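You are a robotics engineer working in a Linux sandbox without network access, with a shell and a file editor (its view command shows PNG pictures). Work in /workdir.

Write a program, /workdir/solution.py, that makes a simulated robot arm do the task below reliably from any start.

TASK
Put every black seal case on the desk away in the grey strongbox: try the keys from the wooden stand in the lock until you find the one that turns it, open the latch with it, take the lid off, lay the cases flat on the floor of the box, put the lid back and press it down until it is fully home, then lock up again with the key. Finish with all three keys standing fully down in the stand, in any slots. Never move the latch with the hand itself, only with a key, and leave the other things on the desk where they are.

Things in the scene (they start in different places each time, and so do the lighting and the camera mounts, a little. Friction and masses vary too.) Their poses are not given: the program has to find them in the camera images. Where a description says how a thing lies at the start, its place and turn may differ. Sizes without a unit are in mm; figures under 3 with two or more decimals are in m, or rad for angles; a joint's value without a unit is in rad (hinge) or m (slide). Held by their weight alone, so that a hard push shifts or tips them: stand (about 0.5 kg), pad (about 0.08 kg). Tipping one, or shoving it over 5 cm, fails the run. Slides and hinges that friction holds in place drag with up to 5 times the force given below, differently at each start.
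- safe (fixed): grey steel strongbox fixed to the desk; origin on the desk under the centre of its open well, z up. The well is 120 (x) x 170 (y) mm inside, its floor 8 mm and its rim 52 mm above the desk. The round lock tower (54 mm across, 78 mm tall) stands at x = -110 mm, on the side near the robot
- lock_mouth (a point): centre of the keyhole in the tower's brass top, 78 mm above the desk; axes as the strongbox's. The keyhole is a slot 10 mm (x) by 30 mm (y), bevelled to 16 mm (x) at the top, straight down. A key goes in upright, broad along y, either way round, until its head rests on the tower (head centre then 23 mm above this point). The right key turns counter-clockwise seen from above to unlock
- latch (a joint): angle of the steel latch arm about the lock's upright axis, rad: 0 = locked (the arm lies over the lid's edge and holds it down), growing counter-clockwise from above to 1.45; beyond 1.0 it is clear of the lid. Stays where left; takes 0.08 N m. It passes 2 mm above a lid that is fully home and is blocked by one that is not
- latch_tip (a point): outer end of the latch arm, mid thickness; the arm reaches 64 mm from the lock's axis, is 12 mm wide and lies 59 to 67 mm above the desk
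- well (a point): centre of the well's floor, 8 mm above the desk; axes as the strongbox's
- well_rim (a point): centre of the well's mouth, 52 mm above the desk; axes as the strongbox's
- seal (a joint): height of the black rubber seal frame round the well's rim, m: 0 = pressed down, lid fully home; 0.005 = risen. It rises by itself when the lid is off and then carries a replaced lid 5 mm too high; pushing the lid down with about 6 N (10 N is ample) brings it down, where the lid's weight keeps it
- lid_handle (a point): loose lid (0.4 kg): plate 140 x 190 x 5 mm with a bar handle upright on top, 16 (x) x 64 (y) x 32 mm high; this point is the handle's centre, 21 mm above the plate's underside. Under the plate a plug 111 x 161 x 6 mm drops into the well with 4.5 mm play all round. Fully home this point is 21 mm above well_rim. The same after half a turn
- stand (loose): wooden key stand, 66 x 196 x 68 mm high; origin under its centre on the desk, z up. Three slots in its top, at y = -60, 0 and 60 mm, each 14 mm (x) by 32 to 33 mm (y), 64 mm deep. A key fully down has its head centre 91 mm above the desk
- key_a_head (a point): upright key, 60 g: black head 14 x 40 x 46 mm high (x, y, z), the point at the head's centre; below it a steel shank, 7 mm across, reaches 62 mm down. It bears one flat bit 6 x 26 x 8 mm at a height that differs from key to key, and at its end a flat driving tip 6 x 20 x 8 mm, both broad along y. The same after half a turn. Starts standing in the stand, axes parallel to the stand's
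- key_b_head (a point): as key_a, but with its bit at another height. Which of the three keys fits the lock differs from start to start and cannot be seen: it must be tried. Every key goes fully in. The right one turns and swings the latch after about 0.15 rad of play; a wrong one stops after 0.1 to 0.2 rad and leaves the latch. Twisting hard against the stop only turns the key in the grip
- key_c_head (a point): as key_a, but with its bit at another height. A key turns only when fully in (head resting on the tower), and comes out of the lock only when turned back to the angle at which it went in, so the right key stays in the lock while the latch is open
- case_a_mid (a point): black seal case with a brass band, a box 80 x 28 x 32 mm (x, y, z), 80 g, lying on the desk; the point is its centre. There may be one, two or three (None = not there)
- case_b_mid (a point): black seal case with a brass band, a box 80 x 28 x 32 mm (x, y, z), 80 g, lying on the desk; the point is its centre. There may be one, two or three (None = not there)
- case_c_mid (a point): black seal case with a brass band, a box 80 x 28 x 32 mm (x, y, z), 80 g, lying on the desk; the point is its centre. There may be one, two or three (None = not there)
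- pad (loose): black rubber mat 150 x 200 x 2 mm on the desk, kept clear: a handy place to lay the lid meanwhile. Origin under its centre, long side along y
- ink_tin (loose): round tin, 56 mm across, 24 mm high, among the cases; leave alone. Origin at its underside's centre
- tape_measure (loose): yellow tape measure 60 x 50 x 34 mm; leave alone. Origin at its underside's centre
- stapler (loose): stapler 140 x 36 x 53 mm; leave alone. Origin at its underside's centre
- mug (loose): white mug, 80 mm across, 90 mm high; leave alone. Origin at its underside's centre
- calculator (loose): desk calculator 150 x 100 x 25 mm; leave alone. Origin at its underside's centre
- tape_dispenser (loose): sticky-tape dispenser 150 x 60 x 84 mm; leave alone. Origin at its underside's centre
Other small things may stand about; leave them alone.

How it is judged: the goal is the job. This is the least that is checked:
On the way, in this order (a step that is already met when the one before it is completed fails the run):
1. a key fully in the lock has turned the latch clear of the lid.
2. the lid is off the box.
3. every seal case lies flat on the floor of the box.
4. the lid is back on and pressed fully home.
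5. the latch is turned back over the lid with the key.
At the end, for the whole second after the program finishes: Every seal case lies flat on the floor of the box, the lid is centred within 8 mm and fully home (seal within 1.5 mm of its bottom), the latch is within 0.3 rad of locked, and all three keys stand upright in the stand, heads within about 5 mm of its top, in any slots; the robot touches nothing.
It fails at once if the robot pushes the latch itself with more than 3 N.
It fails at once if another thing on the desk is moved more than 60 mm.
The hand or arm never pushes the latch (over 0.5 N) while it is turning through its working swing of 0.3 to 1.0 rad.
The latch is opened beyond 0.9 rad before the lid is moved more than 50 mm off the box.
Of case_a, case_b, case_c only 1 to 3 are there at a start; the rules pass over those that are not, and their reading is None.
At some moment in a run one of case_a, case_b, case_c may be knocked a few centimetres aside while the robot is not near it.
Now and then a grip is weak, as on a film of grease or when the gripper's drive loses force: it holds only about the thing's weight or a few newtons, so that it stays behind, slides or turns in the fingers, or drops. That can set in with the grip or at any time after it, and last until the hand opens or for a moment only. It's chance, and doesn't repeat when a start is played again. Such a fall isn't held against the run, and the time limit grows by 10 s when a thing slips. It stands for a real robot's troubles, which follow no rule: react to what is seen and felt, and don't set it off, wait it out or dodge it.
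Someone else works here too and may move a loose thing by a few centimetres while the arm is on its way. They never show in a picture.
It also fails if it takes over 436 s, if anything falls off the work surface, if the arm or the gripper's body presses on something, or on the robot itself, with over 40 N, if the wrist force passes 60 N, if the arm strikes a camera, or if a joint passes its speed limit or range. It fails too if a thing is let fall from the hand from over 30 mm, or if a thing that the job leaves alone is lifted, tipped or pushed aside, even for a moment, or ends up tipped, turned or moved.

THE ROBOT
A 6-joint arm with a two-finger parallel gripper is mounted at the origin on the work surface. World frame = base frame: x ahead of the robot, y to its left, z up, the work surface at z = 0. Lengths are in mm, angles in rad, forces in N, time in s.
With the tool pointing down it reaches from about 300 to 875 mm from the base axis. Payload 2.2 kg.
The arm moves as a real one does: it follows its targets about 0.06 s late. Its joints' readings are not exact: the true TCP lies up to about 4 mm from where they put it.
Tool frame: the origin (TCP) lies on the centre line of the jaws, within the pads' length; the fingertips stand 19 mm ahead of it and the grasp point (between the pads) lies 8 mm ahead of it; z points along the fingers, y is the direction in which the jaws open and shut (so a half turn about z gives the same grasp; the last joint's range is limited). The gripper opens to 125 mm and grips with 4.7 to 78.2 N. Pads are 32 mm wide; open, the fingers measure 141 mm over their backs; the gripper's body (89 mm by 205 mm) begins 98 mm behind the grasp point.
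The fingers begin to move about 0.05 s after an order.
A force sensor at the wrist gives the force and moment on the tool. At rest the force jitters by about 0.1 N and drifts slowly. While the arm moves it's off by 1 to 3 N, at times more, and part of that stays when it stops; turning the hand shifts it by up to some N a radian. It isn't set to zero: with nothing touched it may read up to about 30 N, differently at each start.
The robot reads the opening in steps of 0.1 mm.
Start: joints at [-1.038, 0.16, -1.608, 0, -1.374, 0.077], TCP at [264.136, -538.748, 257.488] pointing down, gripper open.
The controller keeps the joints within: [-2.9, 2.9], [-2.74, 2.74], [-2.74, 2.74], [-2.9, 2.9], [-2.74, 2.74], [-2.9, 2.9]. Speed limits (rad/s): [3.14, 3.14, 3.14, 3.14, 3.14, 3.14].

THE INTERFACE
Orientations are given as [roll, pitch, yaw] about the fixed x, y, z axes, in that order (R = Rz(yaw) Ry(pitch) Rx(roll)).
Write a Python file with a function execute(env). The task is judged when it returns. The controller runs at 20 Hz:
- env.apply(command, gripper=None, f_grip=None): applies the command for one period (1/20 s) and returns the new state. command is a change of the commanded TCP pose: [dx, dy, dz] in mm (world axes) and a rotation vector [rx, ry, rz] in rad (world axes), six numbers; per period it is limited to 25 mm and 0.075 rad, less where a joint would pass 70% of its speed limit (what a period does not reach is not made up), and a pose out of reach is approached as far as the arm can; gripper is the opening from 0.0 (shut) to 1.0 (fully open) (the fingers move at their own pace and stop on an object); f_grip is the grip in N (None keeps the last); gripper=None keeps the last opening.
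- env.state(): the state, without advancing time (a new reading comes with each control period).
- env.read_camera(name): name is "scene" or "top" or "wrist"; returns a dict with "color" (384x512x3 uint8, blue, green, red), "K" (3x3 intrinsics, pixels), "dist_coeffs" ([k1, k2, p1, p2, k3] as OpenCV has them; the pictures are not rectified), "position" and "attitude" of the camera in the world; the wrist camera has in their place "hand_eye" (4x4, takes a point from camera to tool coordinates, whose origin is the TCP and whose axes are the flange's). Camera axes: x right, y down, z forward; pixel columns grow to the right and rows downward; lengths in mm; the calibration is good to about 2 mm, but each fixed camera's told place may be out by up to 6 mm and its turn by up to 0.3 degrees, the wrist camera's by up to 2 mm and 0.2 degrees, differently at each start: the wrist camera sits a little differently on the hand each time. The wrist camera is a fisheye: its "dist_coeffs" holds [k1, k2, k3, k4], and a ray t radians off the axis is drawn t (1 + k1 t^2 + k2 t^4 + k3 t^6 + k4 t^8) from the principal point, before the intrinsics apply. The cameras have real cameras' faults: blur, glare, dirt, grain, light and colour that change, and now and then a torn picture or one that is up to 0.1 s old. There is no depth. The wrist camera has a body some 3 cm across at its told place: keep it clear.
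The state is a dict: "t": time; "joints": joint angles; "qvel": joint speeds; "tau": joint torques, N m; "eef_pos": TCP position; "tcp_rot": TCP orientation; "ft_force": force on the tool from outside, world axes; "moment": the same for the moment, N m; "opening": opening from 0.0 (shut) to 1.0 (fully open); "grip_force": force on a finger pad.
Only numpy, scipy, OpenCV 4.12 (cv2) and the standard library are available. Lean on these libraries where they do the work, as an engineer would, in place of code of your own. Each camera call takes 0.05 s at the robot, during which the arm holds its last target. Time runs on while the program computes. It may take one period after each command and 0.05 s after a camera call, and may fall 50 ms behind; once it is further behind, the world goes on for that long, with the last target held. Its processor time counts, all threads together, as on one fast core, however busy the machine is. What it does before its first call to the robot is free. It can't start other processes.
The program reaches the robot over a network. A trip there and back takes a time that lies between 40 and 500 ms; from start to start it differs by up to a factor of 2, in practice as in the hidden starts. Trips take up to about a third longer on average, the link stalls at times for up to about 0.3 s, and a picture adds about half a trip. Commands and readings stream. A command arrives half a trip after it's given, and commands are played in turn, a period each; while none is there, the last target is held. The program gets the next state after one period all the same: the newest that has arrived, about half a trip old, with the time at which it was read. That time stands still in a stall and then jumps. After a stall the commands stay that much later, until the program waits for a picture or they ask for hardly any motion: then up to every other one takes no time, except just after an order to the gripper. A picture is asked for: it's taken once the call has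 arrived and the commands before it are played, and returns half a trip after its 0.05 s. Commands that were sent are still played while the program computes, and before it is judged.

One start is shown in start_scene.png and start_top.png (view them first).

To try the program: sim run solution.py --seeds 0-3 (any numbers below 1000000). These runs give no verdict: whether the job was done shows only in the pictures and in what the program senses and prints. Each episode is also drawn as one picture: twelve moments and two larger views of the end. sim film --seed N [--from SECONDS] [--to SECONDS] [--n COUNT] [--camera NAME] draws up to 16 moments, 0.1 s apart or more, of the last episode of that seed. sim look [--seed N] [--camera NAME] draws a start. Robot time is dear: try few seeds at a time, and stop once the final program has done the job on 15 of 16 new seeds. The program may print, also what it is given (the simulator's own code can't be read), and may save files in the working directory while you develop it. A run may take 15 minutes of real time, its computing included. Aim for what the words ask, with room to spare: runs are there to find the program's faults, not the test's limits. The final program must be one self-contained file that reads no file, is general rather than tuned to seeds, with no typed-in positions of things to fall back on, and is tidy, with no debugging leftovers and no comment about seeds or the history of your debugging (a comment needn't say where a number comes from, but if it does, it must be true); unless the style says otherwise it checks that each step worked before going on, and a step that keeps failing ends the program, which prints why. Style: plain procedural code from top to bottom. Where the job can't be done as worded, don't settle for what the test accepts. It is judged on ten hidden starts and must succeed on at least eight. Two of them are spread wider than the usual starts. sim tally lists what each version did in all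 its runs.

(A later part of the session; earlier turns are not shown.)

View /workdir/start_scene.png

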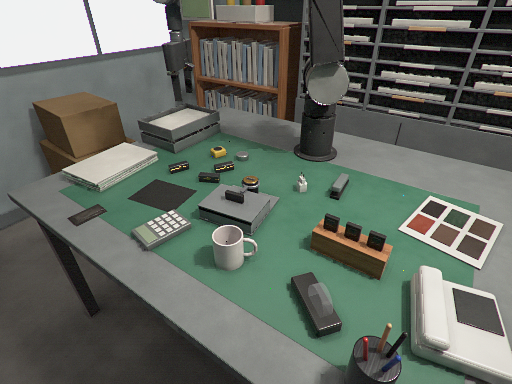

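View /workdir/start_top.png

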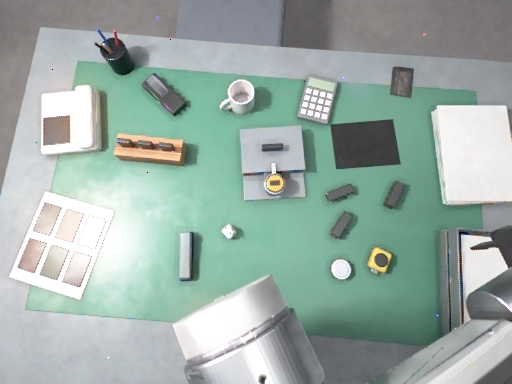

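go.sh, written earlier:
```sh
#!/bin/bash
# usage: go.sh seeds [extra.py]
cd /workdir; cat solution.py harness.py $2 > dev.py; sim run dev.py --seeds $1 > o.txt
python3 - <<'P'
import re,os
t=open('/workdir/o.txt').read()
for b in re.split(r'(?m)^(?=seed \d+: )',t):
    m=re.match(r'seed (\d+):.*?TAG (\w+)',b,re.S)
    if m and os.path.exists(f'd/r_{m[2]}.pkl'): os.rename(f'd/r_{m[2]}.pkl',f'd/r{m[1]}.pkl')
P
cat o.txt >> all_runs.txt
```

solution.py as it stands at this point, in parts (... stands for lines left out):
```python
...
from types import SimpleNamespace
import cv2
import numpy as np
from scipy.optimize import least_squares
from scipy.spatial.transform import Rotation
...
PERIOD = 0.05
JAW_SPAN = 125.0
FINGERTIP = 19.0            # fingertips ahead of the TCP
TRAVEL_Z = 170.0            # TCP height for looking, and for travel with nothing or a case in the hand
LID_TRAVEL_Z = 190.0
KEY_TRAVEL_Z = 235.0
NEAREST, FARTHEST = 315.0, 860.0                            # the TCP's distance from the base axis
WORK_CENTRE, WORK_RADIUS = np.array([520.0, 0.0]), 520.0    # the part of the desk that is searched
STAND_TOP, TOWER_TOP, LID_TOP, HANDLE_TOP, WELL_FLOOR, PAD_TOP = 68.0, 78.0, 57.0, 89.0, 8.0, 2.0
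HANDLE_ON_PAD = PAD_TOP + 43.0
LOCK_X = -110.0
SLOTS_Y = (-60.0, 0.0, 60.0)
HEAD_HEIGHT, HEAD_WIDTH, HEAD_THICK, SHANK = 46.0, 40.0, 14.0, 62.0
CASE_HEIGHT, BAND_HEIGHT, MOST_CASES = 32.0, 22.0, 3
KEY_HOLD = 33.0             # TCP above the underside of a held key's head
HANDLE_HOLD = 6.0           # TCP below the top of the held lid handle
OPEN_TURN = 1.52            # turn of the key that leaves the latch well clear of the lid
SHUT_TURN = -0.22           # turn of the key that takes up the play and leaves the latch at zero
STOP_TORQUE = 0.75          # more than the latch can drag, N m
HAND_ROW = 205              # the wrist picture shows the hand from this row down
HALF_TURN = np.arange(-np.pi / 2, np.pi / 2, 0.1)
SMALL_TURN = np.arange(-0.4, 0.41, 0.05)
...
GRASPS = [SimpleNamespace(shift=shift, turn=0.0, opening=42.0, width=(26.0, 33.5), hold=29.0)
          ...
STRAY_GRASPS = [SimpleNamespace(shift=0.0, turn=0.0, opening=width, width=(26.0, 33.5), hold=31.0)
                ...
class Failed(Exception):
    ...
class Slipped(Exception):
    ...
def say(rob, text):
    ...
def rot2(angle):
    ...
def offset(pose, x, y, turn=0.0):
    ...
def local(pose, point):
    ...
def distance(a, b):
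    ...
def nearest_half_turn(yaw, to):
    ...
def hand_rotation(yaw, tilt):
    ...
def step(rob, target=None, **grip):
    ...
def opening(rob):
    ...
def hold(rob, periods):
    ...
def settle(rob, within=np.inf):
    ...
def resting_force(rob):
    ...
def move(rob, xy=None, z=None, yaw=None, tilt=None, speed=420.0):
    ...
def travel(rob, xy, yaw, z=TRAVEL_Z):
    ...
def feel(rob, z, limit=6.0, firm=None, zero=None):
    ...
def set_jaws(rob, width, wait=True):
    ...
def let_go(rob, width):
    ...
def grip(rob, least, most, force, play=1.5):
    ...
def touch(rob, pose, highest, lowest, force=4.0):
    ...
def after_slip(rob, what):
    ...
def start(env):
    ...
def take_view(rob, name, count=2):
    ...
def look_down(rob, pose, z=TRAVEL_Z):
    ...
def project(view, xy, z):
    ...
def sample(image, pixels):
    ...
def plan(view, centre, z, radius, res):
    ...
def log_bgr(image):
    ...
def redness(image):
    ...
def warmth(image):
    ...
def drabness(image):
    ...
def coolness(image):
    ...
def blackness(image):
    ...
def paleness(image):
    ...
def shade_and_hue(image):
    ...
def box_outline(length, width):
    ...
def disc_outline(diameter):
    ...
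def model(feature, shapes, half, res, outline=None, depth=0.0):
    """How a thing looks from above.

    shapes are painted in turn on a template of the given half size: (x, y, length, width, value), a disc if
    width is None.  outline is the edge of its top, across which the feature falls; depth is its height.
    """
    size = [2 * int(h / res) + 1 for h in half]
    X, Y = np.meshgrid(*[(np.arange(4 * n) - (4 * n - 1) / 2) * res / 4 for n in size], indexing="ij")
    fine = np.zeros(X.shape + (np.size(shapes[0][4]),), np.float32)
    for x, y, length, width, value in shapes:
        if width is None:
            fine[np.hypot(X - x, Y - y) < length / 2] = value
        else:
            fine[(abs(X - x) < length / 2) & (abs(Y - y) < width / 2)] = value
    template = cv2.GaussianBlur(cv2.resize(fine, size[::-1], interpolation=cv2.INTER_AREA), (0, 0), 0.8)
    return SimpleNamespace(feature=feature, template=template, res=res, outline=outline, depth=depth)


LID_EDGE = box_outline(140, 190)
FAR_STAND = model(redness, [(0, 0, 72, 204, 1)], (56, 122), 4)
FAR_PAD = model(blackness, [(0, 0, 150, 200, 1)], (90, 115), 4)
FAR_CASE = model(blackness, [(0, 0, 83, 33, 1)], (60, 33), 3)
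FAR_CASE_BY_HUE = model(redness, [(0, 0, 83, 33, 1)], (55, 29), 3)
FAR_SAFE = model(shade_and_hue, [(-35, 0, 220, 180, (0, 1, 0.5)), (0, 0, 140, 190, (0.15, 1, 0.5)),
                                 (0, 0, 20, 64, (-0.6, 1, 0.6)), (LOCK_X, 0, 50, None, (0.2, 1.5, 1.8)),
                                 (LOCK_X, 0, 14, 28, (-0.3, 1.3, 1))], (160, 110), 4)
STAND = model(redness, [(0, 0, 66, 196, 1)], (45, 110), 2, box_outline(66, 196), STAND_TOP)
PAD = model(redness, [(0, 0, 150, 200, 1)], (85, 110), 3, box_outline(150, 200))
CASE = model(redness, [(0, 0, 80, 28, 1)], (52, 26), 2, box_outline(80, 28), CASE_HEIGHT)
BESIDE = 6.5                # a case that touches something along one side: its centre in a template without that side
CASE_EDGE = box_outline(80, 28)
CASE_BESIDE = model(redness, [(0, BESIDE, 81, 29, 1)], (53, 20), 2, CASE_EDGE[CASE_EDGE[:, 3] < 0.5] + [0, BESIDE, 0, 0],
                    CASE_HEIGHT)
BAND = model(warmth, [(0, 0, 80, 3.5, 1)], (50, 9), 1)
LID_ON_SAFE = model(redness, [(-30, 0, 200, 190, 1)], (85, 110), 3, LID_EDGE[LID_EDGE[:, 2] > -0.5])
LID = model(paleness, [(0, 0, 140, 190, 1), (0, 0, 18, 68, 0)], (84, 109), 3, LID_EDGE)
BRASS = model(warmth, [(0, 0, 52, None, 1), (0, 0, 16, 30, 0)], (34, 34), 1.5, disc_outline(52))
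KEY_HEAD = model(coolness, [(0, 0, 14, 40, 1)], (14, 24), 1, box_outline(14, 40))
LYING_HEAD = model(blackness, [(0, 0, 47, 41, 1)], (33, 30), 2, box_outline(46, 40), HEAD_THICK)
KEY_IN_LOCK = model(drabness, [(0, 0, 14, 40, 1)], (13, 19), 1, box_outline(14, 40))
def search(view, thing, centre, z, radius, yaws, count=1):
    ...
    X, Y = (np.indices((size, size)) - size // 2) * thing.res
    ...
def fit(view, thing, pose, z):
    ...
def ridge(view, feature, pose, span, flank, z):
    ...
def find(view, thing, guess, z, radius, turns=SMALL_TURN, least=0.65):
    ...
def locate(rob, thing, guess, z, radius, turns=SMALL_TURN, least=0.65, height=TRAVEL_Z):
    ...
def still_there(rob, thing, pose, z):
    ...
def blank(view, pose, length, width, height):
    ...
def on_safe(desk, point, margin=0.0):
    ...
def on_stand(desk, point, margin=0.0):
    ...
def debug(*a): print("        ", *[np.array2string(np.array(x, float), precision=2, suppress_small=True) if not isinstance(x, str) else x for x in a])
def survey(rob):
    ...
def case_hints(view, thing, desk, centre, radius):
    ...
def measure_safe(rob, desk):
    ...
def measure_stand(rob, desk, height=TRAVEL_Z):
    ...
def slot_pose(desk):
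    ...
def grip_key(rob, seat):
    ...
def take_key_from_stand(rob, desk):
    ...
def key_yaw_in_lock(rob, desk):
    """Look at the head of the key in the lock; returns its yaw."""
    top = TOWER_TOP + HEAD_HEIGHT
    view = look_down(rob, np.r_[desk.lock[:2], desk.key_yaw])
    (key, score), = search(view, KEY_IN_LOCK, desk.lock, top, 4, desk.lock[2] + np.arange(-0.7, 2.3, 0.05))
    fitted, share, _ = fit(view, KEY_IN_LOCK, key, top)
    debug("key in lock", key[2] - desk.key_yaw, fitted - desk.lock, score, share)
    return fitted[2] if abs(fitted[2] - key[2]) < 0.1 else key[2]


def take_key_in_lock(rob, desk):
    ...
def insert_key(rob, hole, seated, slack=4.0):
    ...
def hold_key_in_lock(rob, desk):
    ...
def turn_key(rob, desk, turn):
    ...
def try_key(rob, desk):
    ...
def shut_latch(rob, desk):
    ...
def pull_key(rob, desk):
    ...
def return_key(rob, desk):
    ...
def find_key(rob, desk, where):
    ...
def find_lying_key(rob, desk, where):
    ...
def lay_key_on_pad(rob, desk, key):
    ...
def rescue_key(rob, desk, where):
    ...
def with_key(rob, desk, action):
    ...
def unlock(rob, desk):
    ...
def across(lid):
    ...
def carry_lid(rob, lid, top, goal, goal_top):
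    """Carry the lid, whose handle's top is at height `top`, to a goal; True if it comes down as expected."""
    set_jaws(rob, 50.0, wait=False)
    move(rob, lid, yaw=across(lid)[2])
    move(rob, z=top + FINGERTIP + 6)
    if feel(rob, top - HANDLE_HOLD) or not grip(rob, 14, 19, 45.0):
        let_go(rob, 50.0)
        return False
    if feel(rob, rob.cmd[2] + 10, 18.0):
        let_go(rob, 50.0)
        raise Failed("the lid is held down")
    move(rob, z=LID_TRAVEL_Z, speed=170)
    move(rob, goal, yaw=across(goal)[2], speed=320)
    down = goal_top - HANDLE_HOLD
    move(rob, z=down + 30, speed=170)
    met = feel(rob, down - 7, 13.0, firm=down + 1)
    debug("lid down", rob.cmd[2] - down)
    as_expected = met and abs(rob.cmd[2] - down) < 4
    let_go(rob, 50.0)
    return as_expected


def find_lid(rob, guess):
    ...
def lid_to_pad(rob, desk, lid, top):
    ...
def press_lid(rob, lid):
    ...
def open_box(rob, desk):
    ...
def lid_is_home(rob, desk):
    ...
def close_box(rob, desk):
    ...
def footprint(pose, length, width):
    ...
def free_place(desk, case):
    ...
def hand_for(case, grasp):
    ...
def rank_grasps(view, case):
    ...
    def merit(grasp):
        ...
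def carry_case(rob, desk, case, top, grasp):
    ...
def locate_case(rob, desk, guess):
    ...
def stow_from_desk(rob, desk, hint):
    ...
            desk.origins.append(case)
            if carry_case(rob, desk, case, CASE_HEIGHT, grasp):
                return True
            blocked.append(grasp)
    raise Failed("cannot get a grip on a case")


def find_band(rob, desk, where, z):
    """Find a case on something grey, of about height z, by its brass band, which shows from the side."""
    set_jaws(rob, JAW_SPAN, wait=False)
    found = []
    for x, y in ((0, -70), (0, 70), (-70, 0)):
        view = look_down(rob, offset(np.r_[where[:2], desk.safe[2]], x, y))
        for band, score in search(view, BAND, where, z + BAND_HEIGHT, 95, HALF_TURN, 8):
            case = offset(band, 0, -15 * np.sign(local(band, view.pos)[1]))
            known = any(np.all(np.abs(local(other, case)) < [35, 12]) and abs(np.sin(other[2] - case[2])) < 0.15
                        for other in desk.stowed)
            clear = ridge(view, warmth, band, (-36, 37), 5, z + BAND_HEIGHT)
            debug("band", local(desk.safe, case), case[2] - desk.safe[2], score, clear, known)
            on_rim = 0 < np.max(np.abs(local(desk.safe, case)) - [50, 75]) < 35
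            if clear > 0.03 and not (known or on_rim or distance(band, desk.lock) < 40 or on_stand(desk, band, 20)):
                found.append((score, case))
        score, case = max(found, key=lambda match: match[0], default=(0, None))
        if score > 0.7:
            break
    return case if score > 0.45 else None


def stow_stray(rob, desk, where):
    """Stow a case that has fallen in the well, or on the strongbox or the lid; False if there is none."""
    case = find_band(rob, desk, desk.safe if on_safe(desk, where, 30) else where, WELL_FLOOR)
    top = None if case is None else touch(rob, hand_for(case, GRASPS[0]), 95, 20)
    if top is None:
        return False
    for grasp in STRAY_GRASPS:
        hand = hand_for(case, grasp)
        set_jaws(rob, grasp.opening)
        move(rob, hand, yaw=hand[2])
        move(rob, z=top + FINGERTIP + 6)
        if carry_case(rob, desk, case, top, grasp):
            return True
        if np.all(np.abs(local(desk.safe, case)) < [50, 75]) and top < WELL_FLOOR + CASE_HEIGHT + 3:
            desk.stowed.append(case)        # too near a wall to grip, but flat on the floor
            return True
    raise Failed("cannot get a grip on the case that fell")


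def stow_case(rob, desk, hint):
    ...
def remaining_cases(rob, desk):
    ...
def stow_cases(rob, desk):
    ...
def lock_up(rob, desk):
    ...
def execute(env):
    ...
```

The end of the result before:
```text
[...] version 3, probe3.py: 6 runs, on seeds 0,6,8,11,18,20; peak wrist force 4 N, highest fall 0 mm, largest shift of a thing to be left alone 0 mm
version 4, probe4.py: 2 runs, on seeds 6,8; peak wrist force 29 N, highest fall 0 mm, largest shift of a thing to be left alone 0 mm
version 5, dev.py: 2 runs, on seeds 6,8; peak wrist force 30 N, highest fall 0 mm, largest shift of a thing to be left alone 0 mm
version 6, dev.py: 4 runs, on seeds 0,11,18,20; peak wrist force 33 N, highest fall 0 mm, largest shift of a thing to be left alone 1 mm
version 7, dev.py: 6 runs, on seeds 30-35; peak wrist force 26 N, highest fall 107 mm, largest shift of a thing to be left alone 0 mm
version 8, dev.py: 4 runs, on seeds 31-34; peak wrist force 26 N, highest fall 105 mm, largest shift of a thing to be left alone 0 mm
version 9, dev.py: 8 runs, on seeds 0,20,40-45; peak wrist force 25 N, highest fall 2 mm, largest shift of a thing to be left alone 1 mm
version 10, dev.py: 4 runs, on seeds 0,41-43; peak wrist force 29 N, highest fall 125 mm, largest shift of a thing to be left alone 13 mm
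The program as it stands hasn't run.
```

```bash
cd /workdir && sed -n 803,832p solution.py; grep -n -A70 '^seed 43' o.txt | head -10; awk '/^seed 43/,/TAG/' o.txt | sed -n '/FORCED/,$p' | head -120; cat off.py vw.py
```

```text
    if feel(rob, top - 11.5 + FINGERTIP, 4.0) or not grip(rob, HEAD_WIDTH - 1.5, HEAD_WIDTH + 1.5, 35.0):
        let_go(rob, HEAD_WIDTH + 12)
        raise Failed("cannot grip the fallen key")
    heading = np.arctan2(desk.pad[1], desk.pad[0]) + np.sign(desk.pad[1] - desk.safe[1]) * np.pi / 2
    laid = offset(np.r_[desk.pad[:2], heading], -30, 0)
    travel(rob, laid, (heading + hand[2] - key[2] + np.pi) % (2 * np.pi) - np.pi)
    move(rob, z=PAD_TOP + FINGERTIP + 22, speed=200)
    feel(rob, PAD_TOP + FINGERTIP - 4, 4.0, firm=np.inf)
    let_go(rob, HEAD_WIDTH + 12)
    return laid


def rescue_key(rob, desk, where):
    """Stand a fallen key in the lock.

    The hand grips it tilted an eighth of a turn one way, and so holds it upright when tilted the other way.
    That needs more room than there is among the things on the desk, so the key is taken to the pad first.
    """
    key = lay_key_on_pad(rob, desk, find_lying_key(rob, desk, where))
    behind = 8.0            # TCP behind the centre of the head, which keeps the fingers off the tower
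    move(rob, offset(key, -behind, 0), yaw=key[2])
    move(rob, tilt=-np.pi / 4)
    move(rob, z=55, speed=200)
    feel(rob, 18, 4.0, firm=np.inf)
    move(rob, z=rob.cmd[2] + 1.5)
    if not grip(rob, HEAD_WIDTH - 1.5, HEAD_WIDTH + 1.5, 50.0):
        raise Failed("cannot grip the key on the pad")
    beside = rob.cmd[2] - PAD_TOP - HEAD_THICK / 2
    debug("beside", beside)
    move(rob, z=KEY_TRAVEL_Z, speed=170)
136:seed 43: ran (199.42 s, 0.56 s of it while the program computed)
137-  peaks (forces smoothed over 0.04 s; joint_speed as a share of its limit): {'wrist_N': 28.04, 'joint_speed': 0.53}; upsets: ['case_c knocked at 35.2 s']
138-  printed:
139-             lag 0.36 [ 264.13 -538.7   262.44   -1.12    0.  ]
140-             survey [564.   -28.     0.13] 0.72 [528.   276.     0.43] 0.9 [ 656.   -280.     -0.07] 0.94
141-             hints [ 535.   -246.      0.93] [ 517.   -366.      0.91] [ 322.   -324.      0.83] [355.   201.     0.72]
142-             find [570.13 -27.8    0.17] 0.96 1. 0.74
143-             find [458.68 -48.33   0.17] 0.94 1. 0.24
144-             find [461.07 -46.17   0.17] 0.94 1. 0.38
145-             find [460.1  -42.97   0.17] 0.89 1. 0.73
    FORCED DROP lid [585. -78. 190.  -1.   0.]
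      54.0 s  the lid slipped
             lid at [ 599.78 -124.57    0.03] 0.56 35.
             lid at [ 599.78 -124.57    0.03] 0.59 35.
             touch 1. 97.5
             grip 16.11 44.36
             lid down 5.23
             lid at [ 653.61 -305.65   -0.07] 0.92 13.
             lid at [ 653.61 -302.65   -0.07] 0.93 13.
             touch 1. 45.98
             grip 15.85 44.94
             lid down 0.75
      99.7 s  the lid is off
             find [ 538.42 -248.92   -0.58] 0.83 0.97 -0.43
             merits [ 6.    5.4   5.4   4.8  -1.2  -1.85 -1.85 -1.5 ]
             still [ 0.99  0.99 -0.02] 0.81
             grip 27.81 34.99
    FORCED DROP case [ 548. -124.  170.   -0.    0.]
     109.6 s  a case slipped
             band [-20.67  56.46] 0.16 0.67 0.22 0.
             band [-84.02 -42.48] -1.54 0.59 0.03 0.
             band [-83.9   -5.98] -1.54 0.52 0.02 0.
             band [-84.08  30.04] -1.64 0.5 0.01 0.
             band [82.12 61.06] -1.54 0.49 0.04 0.
             band [ 82.55 -49.58] -1.54 0.46 0.04 0.
             band [ 82.34 -15.05] -1.54 0.45 0.03 0.
             band [82.32 26.54] -1.54 0.45 0.03 0.
             band [-13.42  23.39] 0.16 0.65 0.29 0.
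             band [-84.82 -35.24] -1.54 0.61 0.03 0.
             band [-83.79  24.43] -1.54 0.59 0.02 0.
             band [ 32.96 103.82] -0.04 0.5 0.04 0.
             band [82.41 50.87] -1.54 0.48 0.04 0.
             band [ -5.68 103.29] -0.04 0.47 0.04 0.
             band [ 82.17 -63.72] -1.54 0.47 0.04 0.
             band [82.45 15.36] -1.54 0.45 0.04 0.
             band [83.85 42.13] 0.06 0.71 0.01 0.
             band [-17.88  54.97] 0.16 0.65 0.29 0.
             band [-48.61 -39.42] -1.54 0.58 0.03 0.
             band [ 90.63 -21.39] -0.04 0.51 0. 0.
             band [  3.55 109.84] -0.04 0.5 0.05 0.
             band [-49.8   -4.73] -1.54 0.49 0.02 0.
             band [52.56 25.14] 0.06 0.48 0. 0.
             band [  -8.48 -109.  ] -0.04 0.46 0.03 0.
             touch 1. 36.62
             find [ 516.31 -364.88    1.23] 0.96 0.89 -0.89
             merits [6.   5.4  5.4  4.8  4.8  4.15 4.15 4.5 ]
             still [ 1.43 -0.04 -0.01] 0.87
             grip 27.94 34.84
             case down 18.5
     140.7 s  a case slipped
             band [-17.85  61.06] 0.16 0.66 0.2 1.
             band [-83.83 -35.41] -1.54 0.59 0.03 0.
             band [-1.59  2.17] -0.04 0.57 0.04 0.
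             band [-84.04  -0.89] -1.54 0.53 0.02 0.
             band [-83.1   34.46] -1.54 0.52 0.02 0.
             band [82.12 61.06] -1.54 0.48 0.04 0.
             band [ 82.4  -44.48] -1.54 0.47 0.03 0.
             band [31.6   3.35] 0.06 0.46 0.06 0.
             band [-12.74  27.33] 0.16 0.67 0.31 0.
             band [-84.97 -30.15] -1.54 0.63 0.03 0.
             band [-84.08  34.62] -1.54 0.6 0.02 0.
             band [ 4.88 -0.7 ] -0.04 0.55 0.09 0.
             band [-33.24  -1.04] 0.06 0.53 0.1 0.
             band [ 31.97 103.98] -0.04 0.5 0.03 0.
             band [-13.73 103.65] -0.04 0.48 0.04 0.
             band [82.41 50.87] -1.54 0.47 0.03 0.
             band [87.96 42.45] 0.06 0.69 0.01 0.
             band [-17.2   58.92] 0.16 0.66 0.31 1.
             band [-48.61 -39.42] -1.54 0.55 0.03 0.
             band [ -2.53 109.86] -0.04 0.49 0.04 0.
             band [-48.81  -4.9 ] -1.54 0.48 0.01 0.
             band [  -8.48 -109.  ] -0.04 0.46 0.04 0.
             band [ 84.04 -24.33] -0.04 0.44 0.01 0.
             band [30.57 27.25] -0.14 0.41 0. 0.
             touch 1. 36.66
             find [ 358.94 -340.76    0.65] 0.96 0.87 -0.06
             find [ 358.22 -341.01    0.65] 0.96 0.84 0.69
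             merits [6.   5.4  5.4  4.8  4.8  4.15 4.15 4.5 ]
             still [1.91 0.94 0.03] 0.86
             grip 27.94 34.91
             case down 0.03
     173.3 s  3 case(s) stowed
             find [ 653.53 -279.07   -0.03] 0.94 1. 0.7
             grip 15.85 44.94
             lid down -0.41
             find [568.18 -28.17   0.17] 0.96 1. 0.72
             lid [ 0.36 -0.98  0.  ]
             touch 1. 89.76
     197.9 s  the lid is home
     197.9 s  stopped: test over
    TAG 5870ddb6
seed 43 drawn, picture: /workdir/pics/film_61_43.png
4 run
import pickle,numpy as np,cv2,importlib,sys
import solution as S
from types import SimpleNamespace as N
np.set_printoptions(precision=2,suppress=True,linewidth=220)
def views(s):
    log,V=pickle.load(open(f'd/r{s}.pkl','rb')); out=[]
    for t,names,cmd,held,v in V:
        v=N(**v); v.image=v.image.astype('f4'); out.append((t,names,cmd,v))
    return out
import pickle,sys,numpy as np,cv2
log,views=pickle.load(open(f'd/r{sys.argv[1]}.pkl','rb'))
a,b=float(sys.argv[2]),float(sys.argv[3]); ims=[]
for t,names,cmd,held,v in views:
    if a<=t<=b:
        im=cv2.convertScaleAbs(v['image'],alpha=240/np.percentile(v['image'],99)); cv2.putText(im,'%.1f %s'%(t,'/'.join(names[1:4])),(3,375),0,.45,(0,255,255),1); ims.append(im)
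while len(ims)%4: ims.append(ims[0]*0)
cv2.imwrite('m.png',np.vstack([np.hstack(ims[i:i+4]) for i in range(0,len(ims),4)]))
```

```bash
cd /workdir && python3 - <<'P'
exec(open('ed.py').read())
rep("not grip(rob, 14, 19, 45.0):","not grip(rob, 14, 22, 45.0, play=7.0):     # a tilted lid straightens")
between("def find_band(","def stow_stray(",'''def find_band(rob, desk, where, z):
    """Find a case on something grey, of about height z, by its brass band.

    The band shows faintly on the side that faces the camera, or brightly on top if the case has rolled over.
    """
    set_jaws(rob, JAW_SPAN, wait=False)
    found = []
    for x, y in ((0, -70), (0, 70), (-70, 0)):
        view = look_down(rob, offset(np.r_[where[:2], desk.safe[2]], x, y))
        for band, score in search(view, BAND, where, z + BAND_HEIGHT, 95, HALF_TURN, 8):
            clear = ridge(view, warmth, band, (-36, 37), 5, z + BAND_HEIGHT)
            case = band if clear > 0.17 else offset(band, 0, -15 * np.sign(local(band, view.pos)[1]))
            known = any(np.all(np.abs(local(other, band)) < [35, 20]) and abs(np.sin(other[2] - band[2])) < 0.15
                        for other in desk.stowed)
            debug("band", local(desk.safe, case), case[2] - desk.safe[2], score, clear, known)
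            on_rim = 0 < np.max(np.abs(local(desk.safe, case)) - [50, 75]) < 35
            if clear > 0.03 and not (known or on_rim or distance(band, desk.lock) < 40 or on_stand(desk, band, 20)):
                found.append((score, case))
        score, case = max(found, key=lambda match: match[0], default=(0, None))
        if score > 0.7:
            break
    return case if score > 0.45 else None


''')
save()
P
grep -h "band \[" all_runs.txt | awk '$(NF-1)>0.07' | head -40
```

```text
             band [ 5.12 50.62] 0.03 0.64 0.09 0.
             band [-20.67  56.46] 0.16 0.67 0.22 0.
             band [-13.42  23.39] 0.16 0.65 0.29 0.
             band [-17.88  54.97] 0.16 0.65 0.29 0.
             band [-17.85  61.06] 0.16 0.66 0.2 1.
             band [-12.74  27.33] 0.16 0.67 0.31 0.
             band [ 4.88 -0.7 ] -0.04 0.55 0.09 0.
             band [-33.24  -1.04] 0.06 0.53 0.1 0.
             band [-17.2   58.92] 0.16 0.66 0.31 1.
             band [-11.79  46.31] 0.07 0.74 0.13 0.
```

```bash
cd /workdir && cp solution.py solution_dbg.py && python3 - <<'P'
import re
exec(open('ed.py').read())
s=re.sub(r'def debug\(\*a\).*\n\n\n','',s)
s=re.sub(r'(?m)^ *debug\(.*\n','',s)
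rep("(key, score), = search(view, KEY_IN_LOCK","(key, _), = search(view, KEY_IN_LOCK")
rep("fitted, share, _ = fit(view, KEY_IN_LOCK, key, top)","fitted = fit(view, KEY_IN_LOCK, key, top)[0]")
between("LID_EDGE = box_outline","FAR_STAND =","LID_EDGE, CASE_EDGE = box_outline(140, 190), box_outline(80, 28)\n")
between("CASE = model(redness, [(0, 0, 80, 28, 1)]","BAND = model",'''CASE = model(redness, [(0, 0, 80, 28, 1)], (52, 26), 2, CASE_EDGE, CASE_HEIGHT)
BESIDE = 6.5                # a case that touches something along one side: its centre in a template without that side
CASE_BESIDE = model(redness, [(0, BESIDE, 81, 29, 1)], (53, 20), 2,
                    CASE_EDGE[CASE_EDGE[:, 3] < 0.5] + [0, BESIDE, 0, 0], CASE_HEIGHT)
''')
save()
P
grep -n debug solution.py; awk 'length>120{print FILENAME": "FNR": "length}' solution.py; python3 -m pyflakes solution.py 2>&1 | head; python3 - <<'P'
import ast,re
src=open('/workdir/solution.py').read(); t=ast.parse(src)
for n in t.body:
    names=[n.name] if isinstance(n,(ast.FunctionDef,ast.ClassDef)) else [x.id for tg in getattr(n,'targets',[]) for x in ast.walk(tg) if isinstance(x,ast.Name)]
    for m in names:
        if len(re.findall(r'\b'+m+r'\b',src))<2: print('unused',m)
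    if isinstance(n,ast.FunctionDef):
        st={x.id for x in ast.walk(n) if isinstance(x,ast.Name) and isinstance(x.ctx,ast.Store)}|{a.arg for a in n.args.args}
        ld={x.id for x in ast.walk(n) if isinstance(x,ast.Name) and isinstance(x.ctx,ast.Load)}
        if st-ld-{'_'}: print(n.name,st-ld)
import solution
P
sim run solution.py --seeds 42
```

```text
unused execute
seed 42: ran (202.38 s, 0.53 s of it while the program computed)
  peaks (forces smoothed over 0.04 s; joint_speed as a share of its limit): {'wrist_N': 23.29, 'joint_speed': 0.53}; upsets: ['case_a knocked at 36.6 s']
  printed:
      31.9 s  the key from slot 1 does not fit
      58.0 s  the key from slot 2 does not fit
      88.1 s  unlocked with the key from slot 3
     107.5 s  the lid is off
     116.0 s  the grip is weak; gripping again
     117.0 s  the grip is weak; gripping again
     155.4 s  2 case(s) stowed
     178.7 s  the lid is home
     200.9 s  locked, and the key is back in the stand
seed 42 drawn, picture: /workdir/pics/film_62_42.png
1 run
```

View /workdir/pics/film_62_42.png

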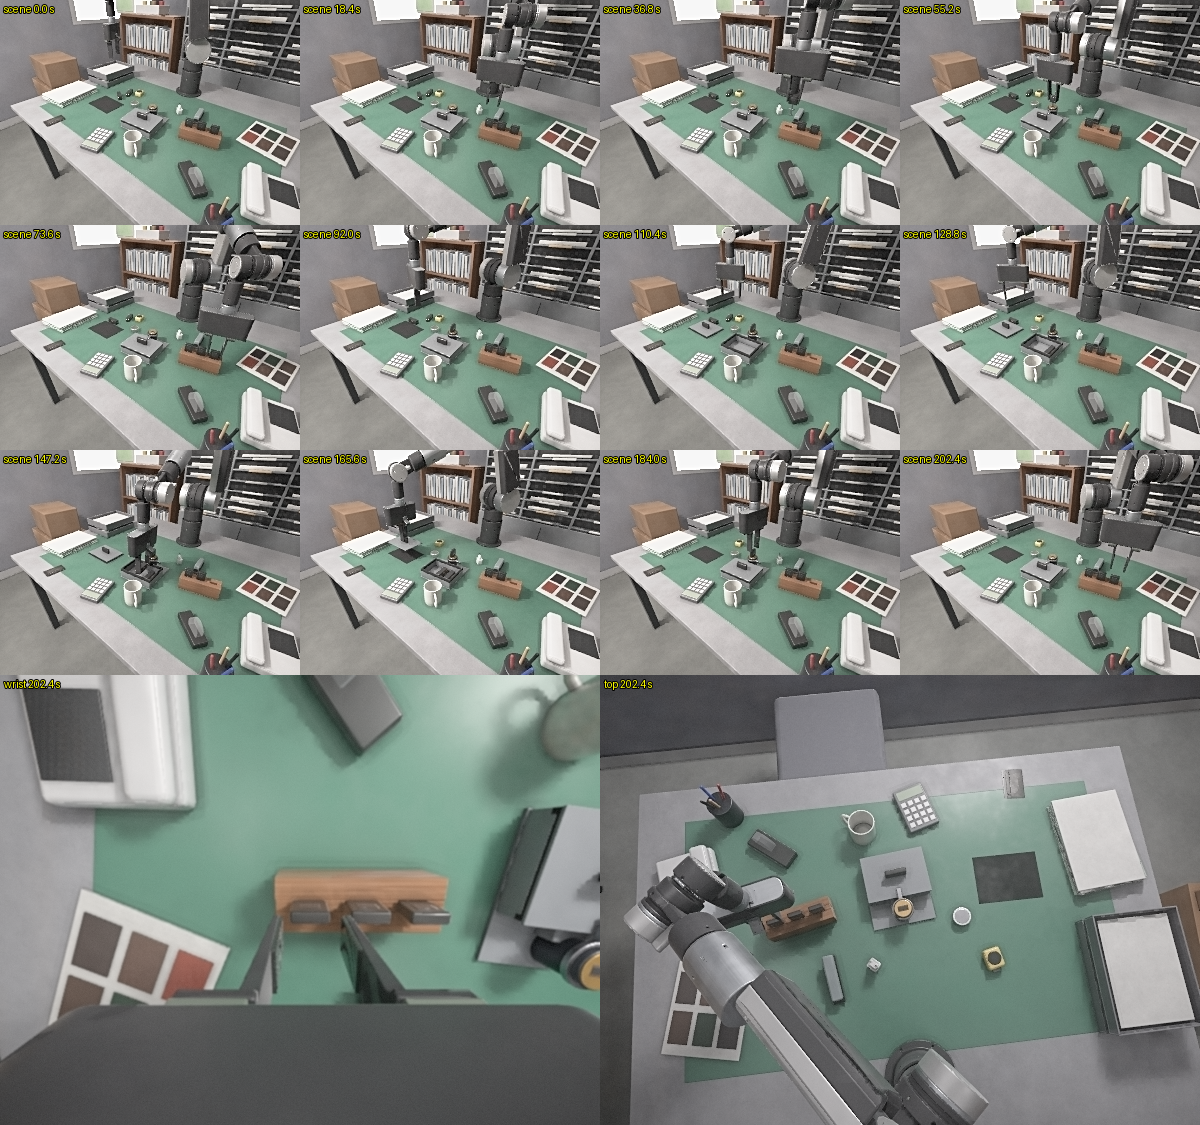

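```bash
cd /workdir && sim run solution.py --seeds 100-103 | tee -a final_runs.txt
```

```text
seed 100: ran (229.83 s, 0.48 s of it while the program computed)
  peaks (forces smoothed over 0.04 s; joint_speed as a share of its limit): {'wrist_N': 25.59, 'joint_speed': 0.52}; upsets: ['case_c knocked at 8.7 s']
  printed:
      36.9 s  the key from slot 1 does not fit
      67.6 s  the key from slot 2 does not fit
     103.9 s  unlocked with the key from slot 3
     124.8 s  the lid is off
     176.7 s  3 case(s) stowed
     202.3 s  the lid is home
     228.1 s  locked, and the key is back in the stand
seed 101: ran (151.47 s, 0.72 s of it while the program computed)
  peaks (forces smoothed over 0.04 s; joint_speed as a share of its limit): {'wrist_N': 26.48, 'joint_speed': 0.53}; upsets: ['case_c knocked at 34.5 s']
  printed:
      37.5 s  unlocked with the key from slot 1
      57.7 s  the lid is off
      74.6 s  a case slipped
     101.5 s  1 case(s) stowed
     125.7 s  the lid is home
     133.0 s  the grip is weak; gripping again
     134.0 s  the grip is weak; gripping again
     150.0 s  locked, and the key is back in the stand
seed 102: ran (156.4 s, 0.49 s of it while the program computed)
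  peaks (forces smoothed over 0.04 s; joint_speed as a share of its limit): {'wrist_N': 55.02, 'joint_speed': 0.53}; upsets: ['case_b was moved 26 mm at 6.4 s', 'case_c knocked at 11.6 s']
  printed:
      26.5 s  the grip is weak; gripping again
      43.5 s  unlocked with the key from slot 1
      64.8 s  the lid is off
     154.8 s  stopped: cannot get a grip on a case
seed 103: ran (230.09 s, 0.62 s of it while the program computed)
  peaks (forces smoothed over 0.04 s; joint_speed as a share of its limit): {'wrist_N': 25.29, 'joint_speed': 0.53}; upsets: ['case_b was moved 18 mm at 5.8 s', 'case_c knocked at 24.9 s']
  printed:
      35.7 s  the key from slot 1 does not fit
      63.6 s  the key from slot 2 does not fit
      96.4 s  unlocked with the key from slot 3
     115.9 s  the lid is off
     167.7 s  2 case(s) stowed
     192.3 s  the lid is home
     202.4 s  the key slipped
     228.6 s  locked, and the key is back in the stand
seed 100 drawn, picture: /workdir/pics/film_66_100.png
seed 101 drawn, picture: /workdir/pics/film_66_101.png
seed 102 drawn, picture: /workdir/pics/film_66_102.png
seed 103 drawn, picture: /workdir/pics/film_66_103.png
4 run
```

View /workdir/pics/film_66_102.png

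View /workdir/pics/film_66_101.png

View /workdir/pics/film_66_103.png

View /workdir/pics/film_66_100.png

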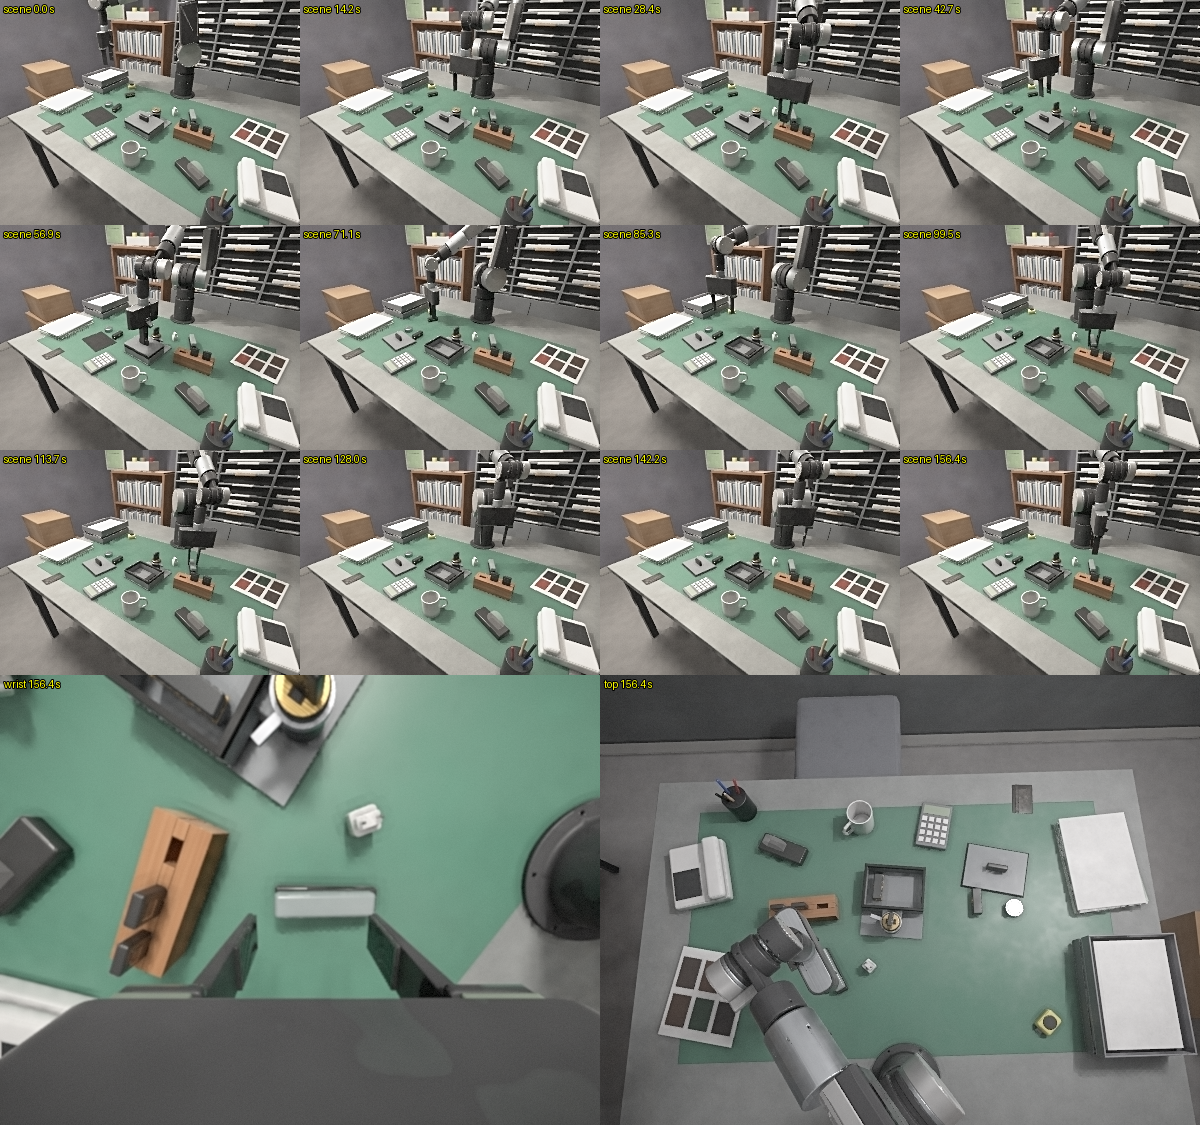

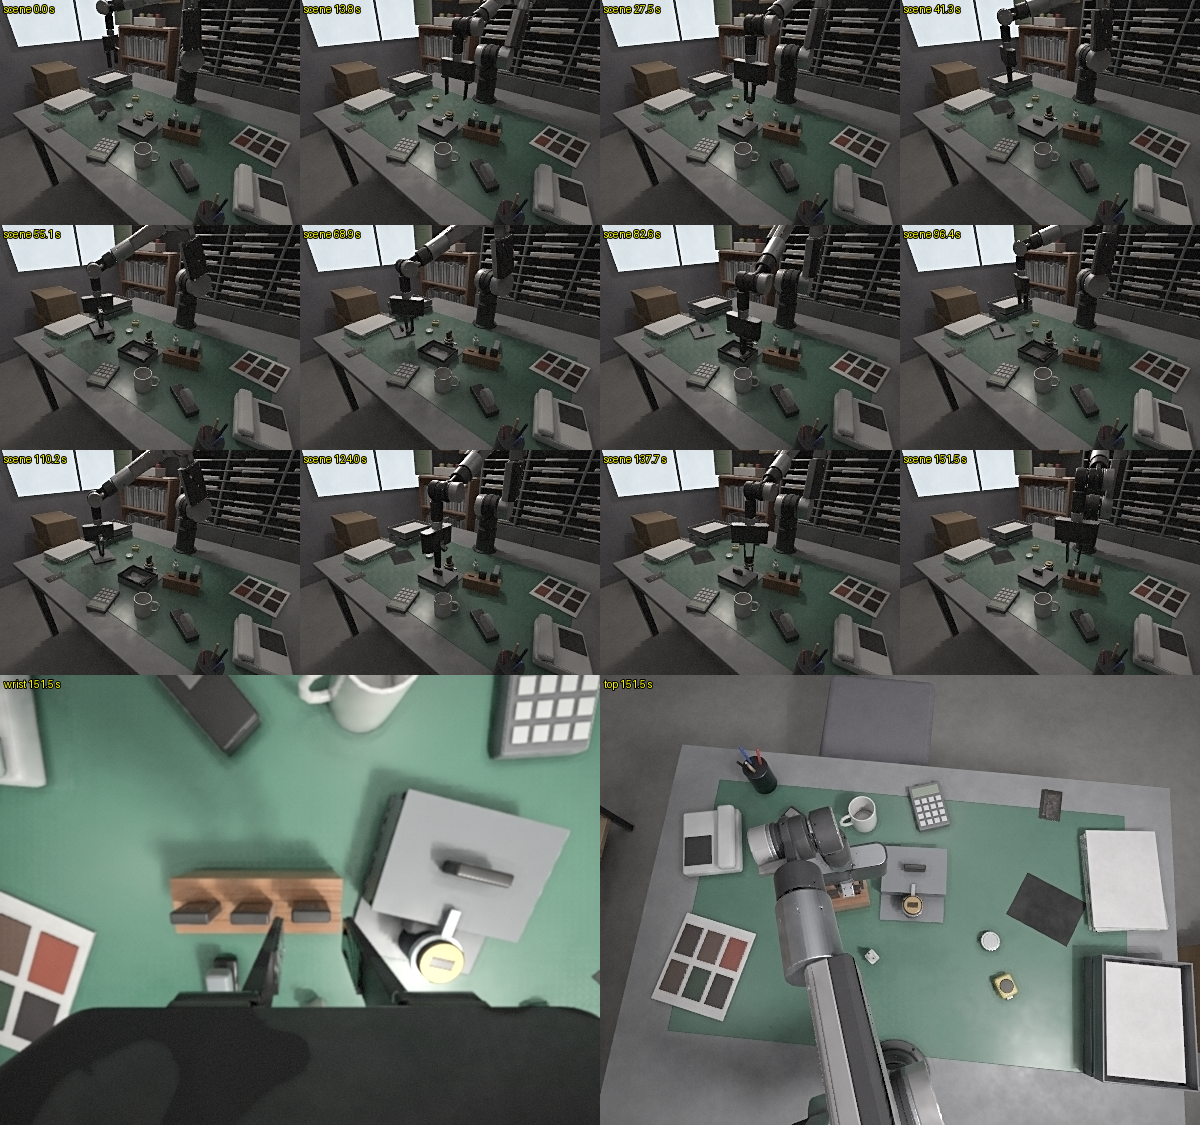

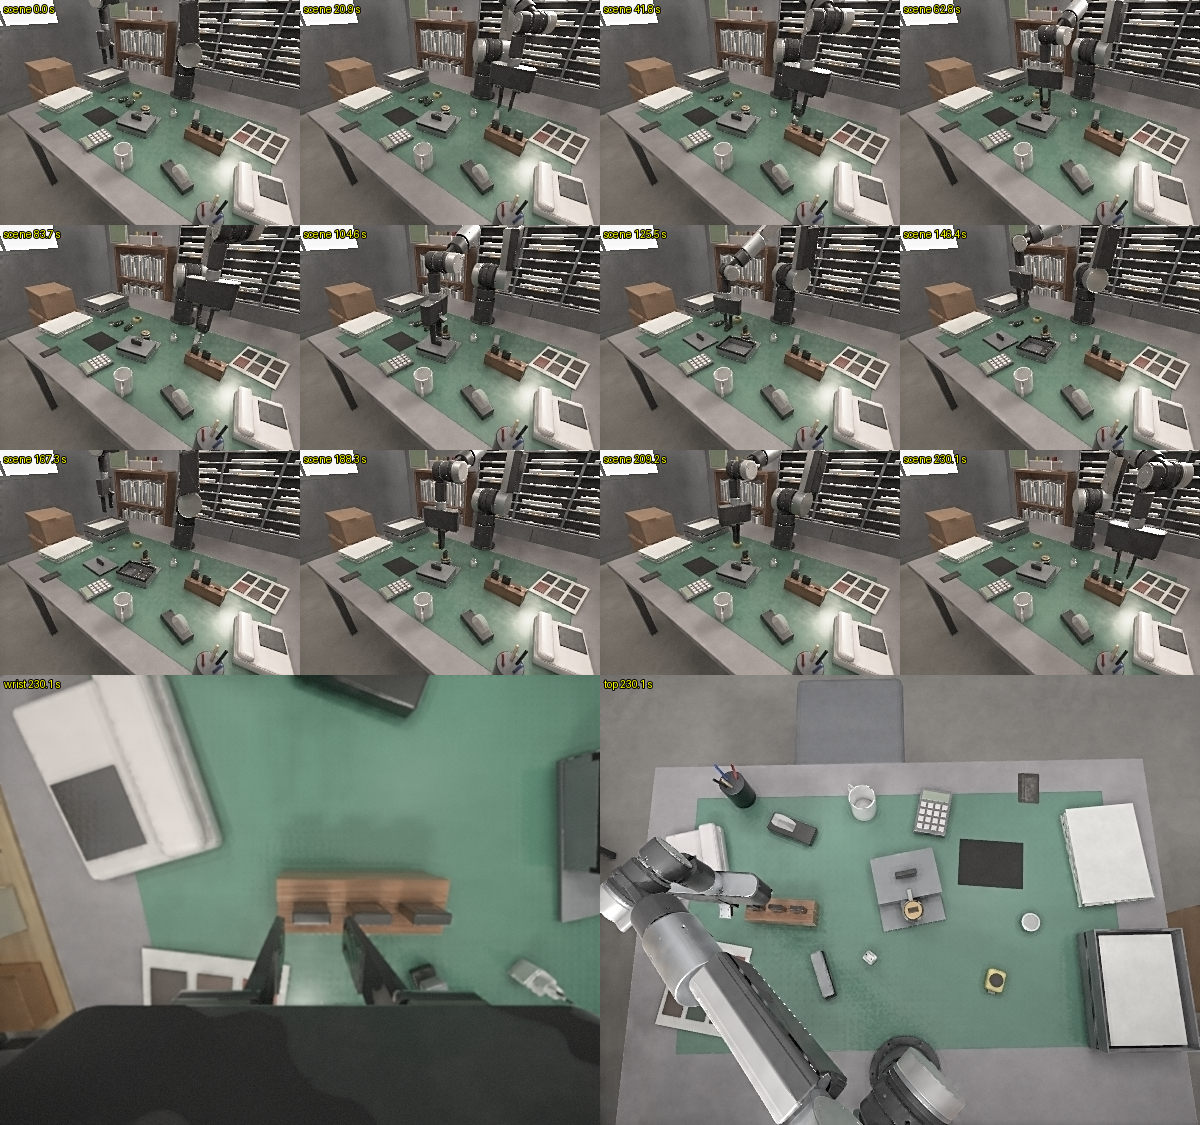

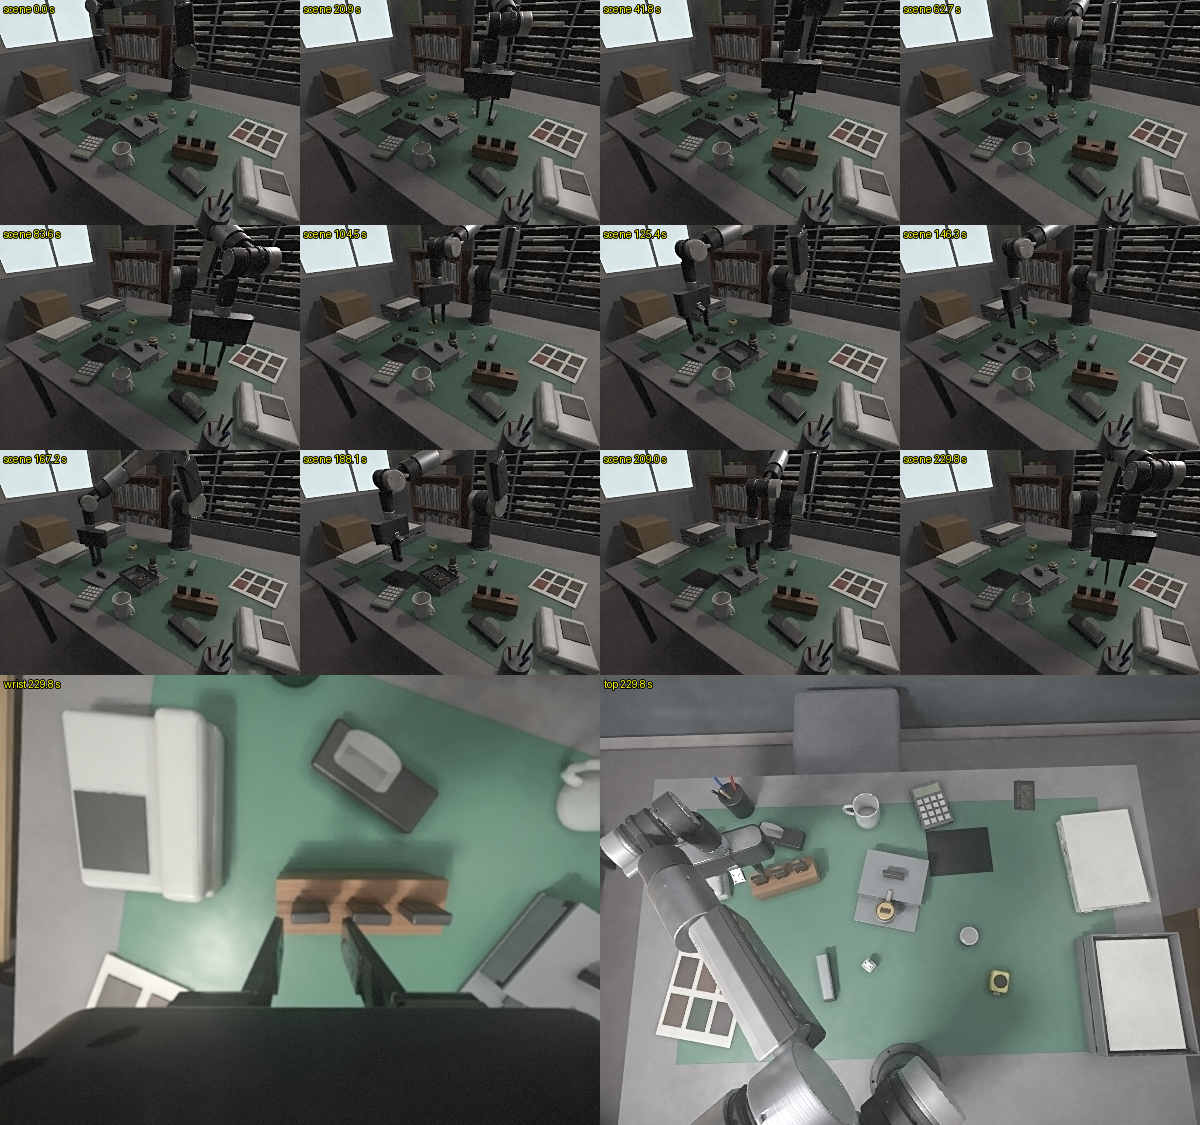

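```bash
cd /workdir && sed -i 's/cat solution.py harness.py/cat solution_dbg.py harness.py/' go.sh && ./go.sh 102 && cat o.txt
```

```text
seed 102: ran (157.73 s, 0.39 s of it while the program computed)
  peaks (forces smoothed over 0.04 s; joint_speed as a share of its limit): {'wrist_N': 55.27, 'joint_speed': 0.53}; upsets: ['case_b was moved 26 mm at 6.3 s', 'case_c knocked at 11.6 s']
  printed:
             lag 0.39 [ 264.12 -538.69  262.44   -1.12    0.  ]
             survey [552.    24.    -0.07] 0.74 [496.   296.     0.03] 0.92 [ 616.   -300.     -0.17] 0.94
             hints [ 286.   -309.      0.87] [ 487.   -243.      0.85] [313.  252.    0.8] [ 499.   -519.      0.75]
             find [549.08  15.83  -0.1 ] 0.9 0.99 -0.2
             find [437.87  25.57  -0.1 ] 0.92 1. -0.12
             find [439.5   26.24  -0.1 ] 0.93 1. -0.17
             find [439.03  28.84  -0.1 ] 0.94 1. -0.31
             eye [ 1.05 -0.97  0.58  1.63] [ 1.2  -0.19  0.  ]
             find [490.31 287.31   0.06] 0.92 0.93 0.42
             find [493.99 227.85   0.07] 0.96 1. -0.76
             still [-0.34  0.6  -0.01] 0.88
             grip 39.77 34.99
             insert [0. 0.] -0.17 [-2.78  0.37 12.32]
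             turned 0.35
             key in lock -0.06 [-0.82  0.8   1.45] 0.76 0.68
      41.8 s  unlocked with the key from slot 1
             find [ 607.98 -303.61   -0.22] 0.9 0.99 -2.17
             touch 1. 89.74
             grip 15.85 44.97
             lid down -0.11
      63.2 s  the lid is off
             find [ 257.82 -306.47   -0.52] 0.96 0.96 -0.43
             find [ 256.8  -306.19   -0.52] 0.95 0.99 -0.7
             merits [6.   5.4  5.4  4.8  4.8  4.15 4.15 4.5 ]
             still [ 2.44 -1.03  0.  ] 0.94
             grip 27.81 34.94
             case down -0.03
             find [ 503.6  -234.83   -0.01] 0.71 0.8 -0.4
             find [ 459.44 -333.31    4.67] 0.82 0.48 -1.37
             find [ 503.42 -235.44    3.12] 0.72 0.77 -0.38
             find [ 457.93 -342.92    4.42] 0.79 0.43 -1.53
             find [326.98 217.03   0.48] 0.79 0.79 1.59
             find [324.63 218.79   0.5 ] 0.8 0.87 2.24
             merits [ 0.   -0.6  -0.6  -1.2  -1.2  -1.85 -1.85 -1.5 ]
             still [1.6  0.62 0.01] 0.83
             grip 35.61 34.92
             find [325.93 217.93   0.49] 0.79 0.87 2.24
             merits [ 0.   -0.6  -0.6  -1.2  -1.2  -1.85 -1.85 -1.5 ]
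             still [ 0.85  0.9  -0.01] 0.76
             grip 35.61 34.96
             find [285.64 194.87   0.49] 0.79 0.87 2.3
             find [325.89 216.31   0.49] 0.8 0.87 2.25
             find [325.92 216.58   0.51] 0.8 0.87 2.28
             merits [ 0.95  0.35 -0.6  -0.25 -1.2  -1.85 -1.85 -1.5 ]
             grip 35.61 34.94
             find [327.04 215.6    0.5 ] 0.79 0.87 2.28
             merits [ 0.   -0.6  -0.6  -0.25 -1.2  -1.85 -1.85 -1.5 ]
             grip 35.61 34.88
             find [327.31 214.32   0.5 ] 0.8 0.87 2.27
             merits [ 0.9  -0.6  -0.6  -0.25 -1.2  -1.85 -1.85 -1.5 ]
             grip 35.61 34.82
             find [327.82 213.41   0.49] 0.79 0.87 2.26
             merits [ 0.   -0.6  -0.6  -1.2  -1.2  -1.85 -1.85 -1.5 ]
             find [329.01 213.86   0.49] 0.8 0.87 2.19
             merits [ 0.95  0.35 -0.58  0.17 -1.2  -1.85 -1.85 -1.5 ]
             find [329.54 214.91   0.49] 0.79 0.87 2.28
             merits [ 0.   -0.6  -0.6  -1.2  -1.2  -1.85 -1.85 -1.5 ]
     156.2 s  stopped: cannot get a grip on a case
    TAG fc1e9b30
seed 102 drawn, picture: /workdir/pics/film_67_102.png
1 run
```

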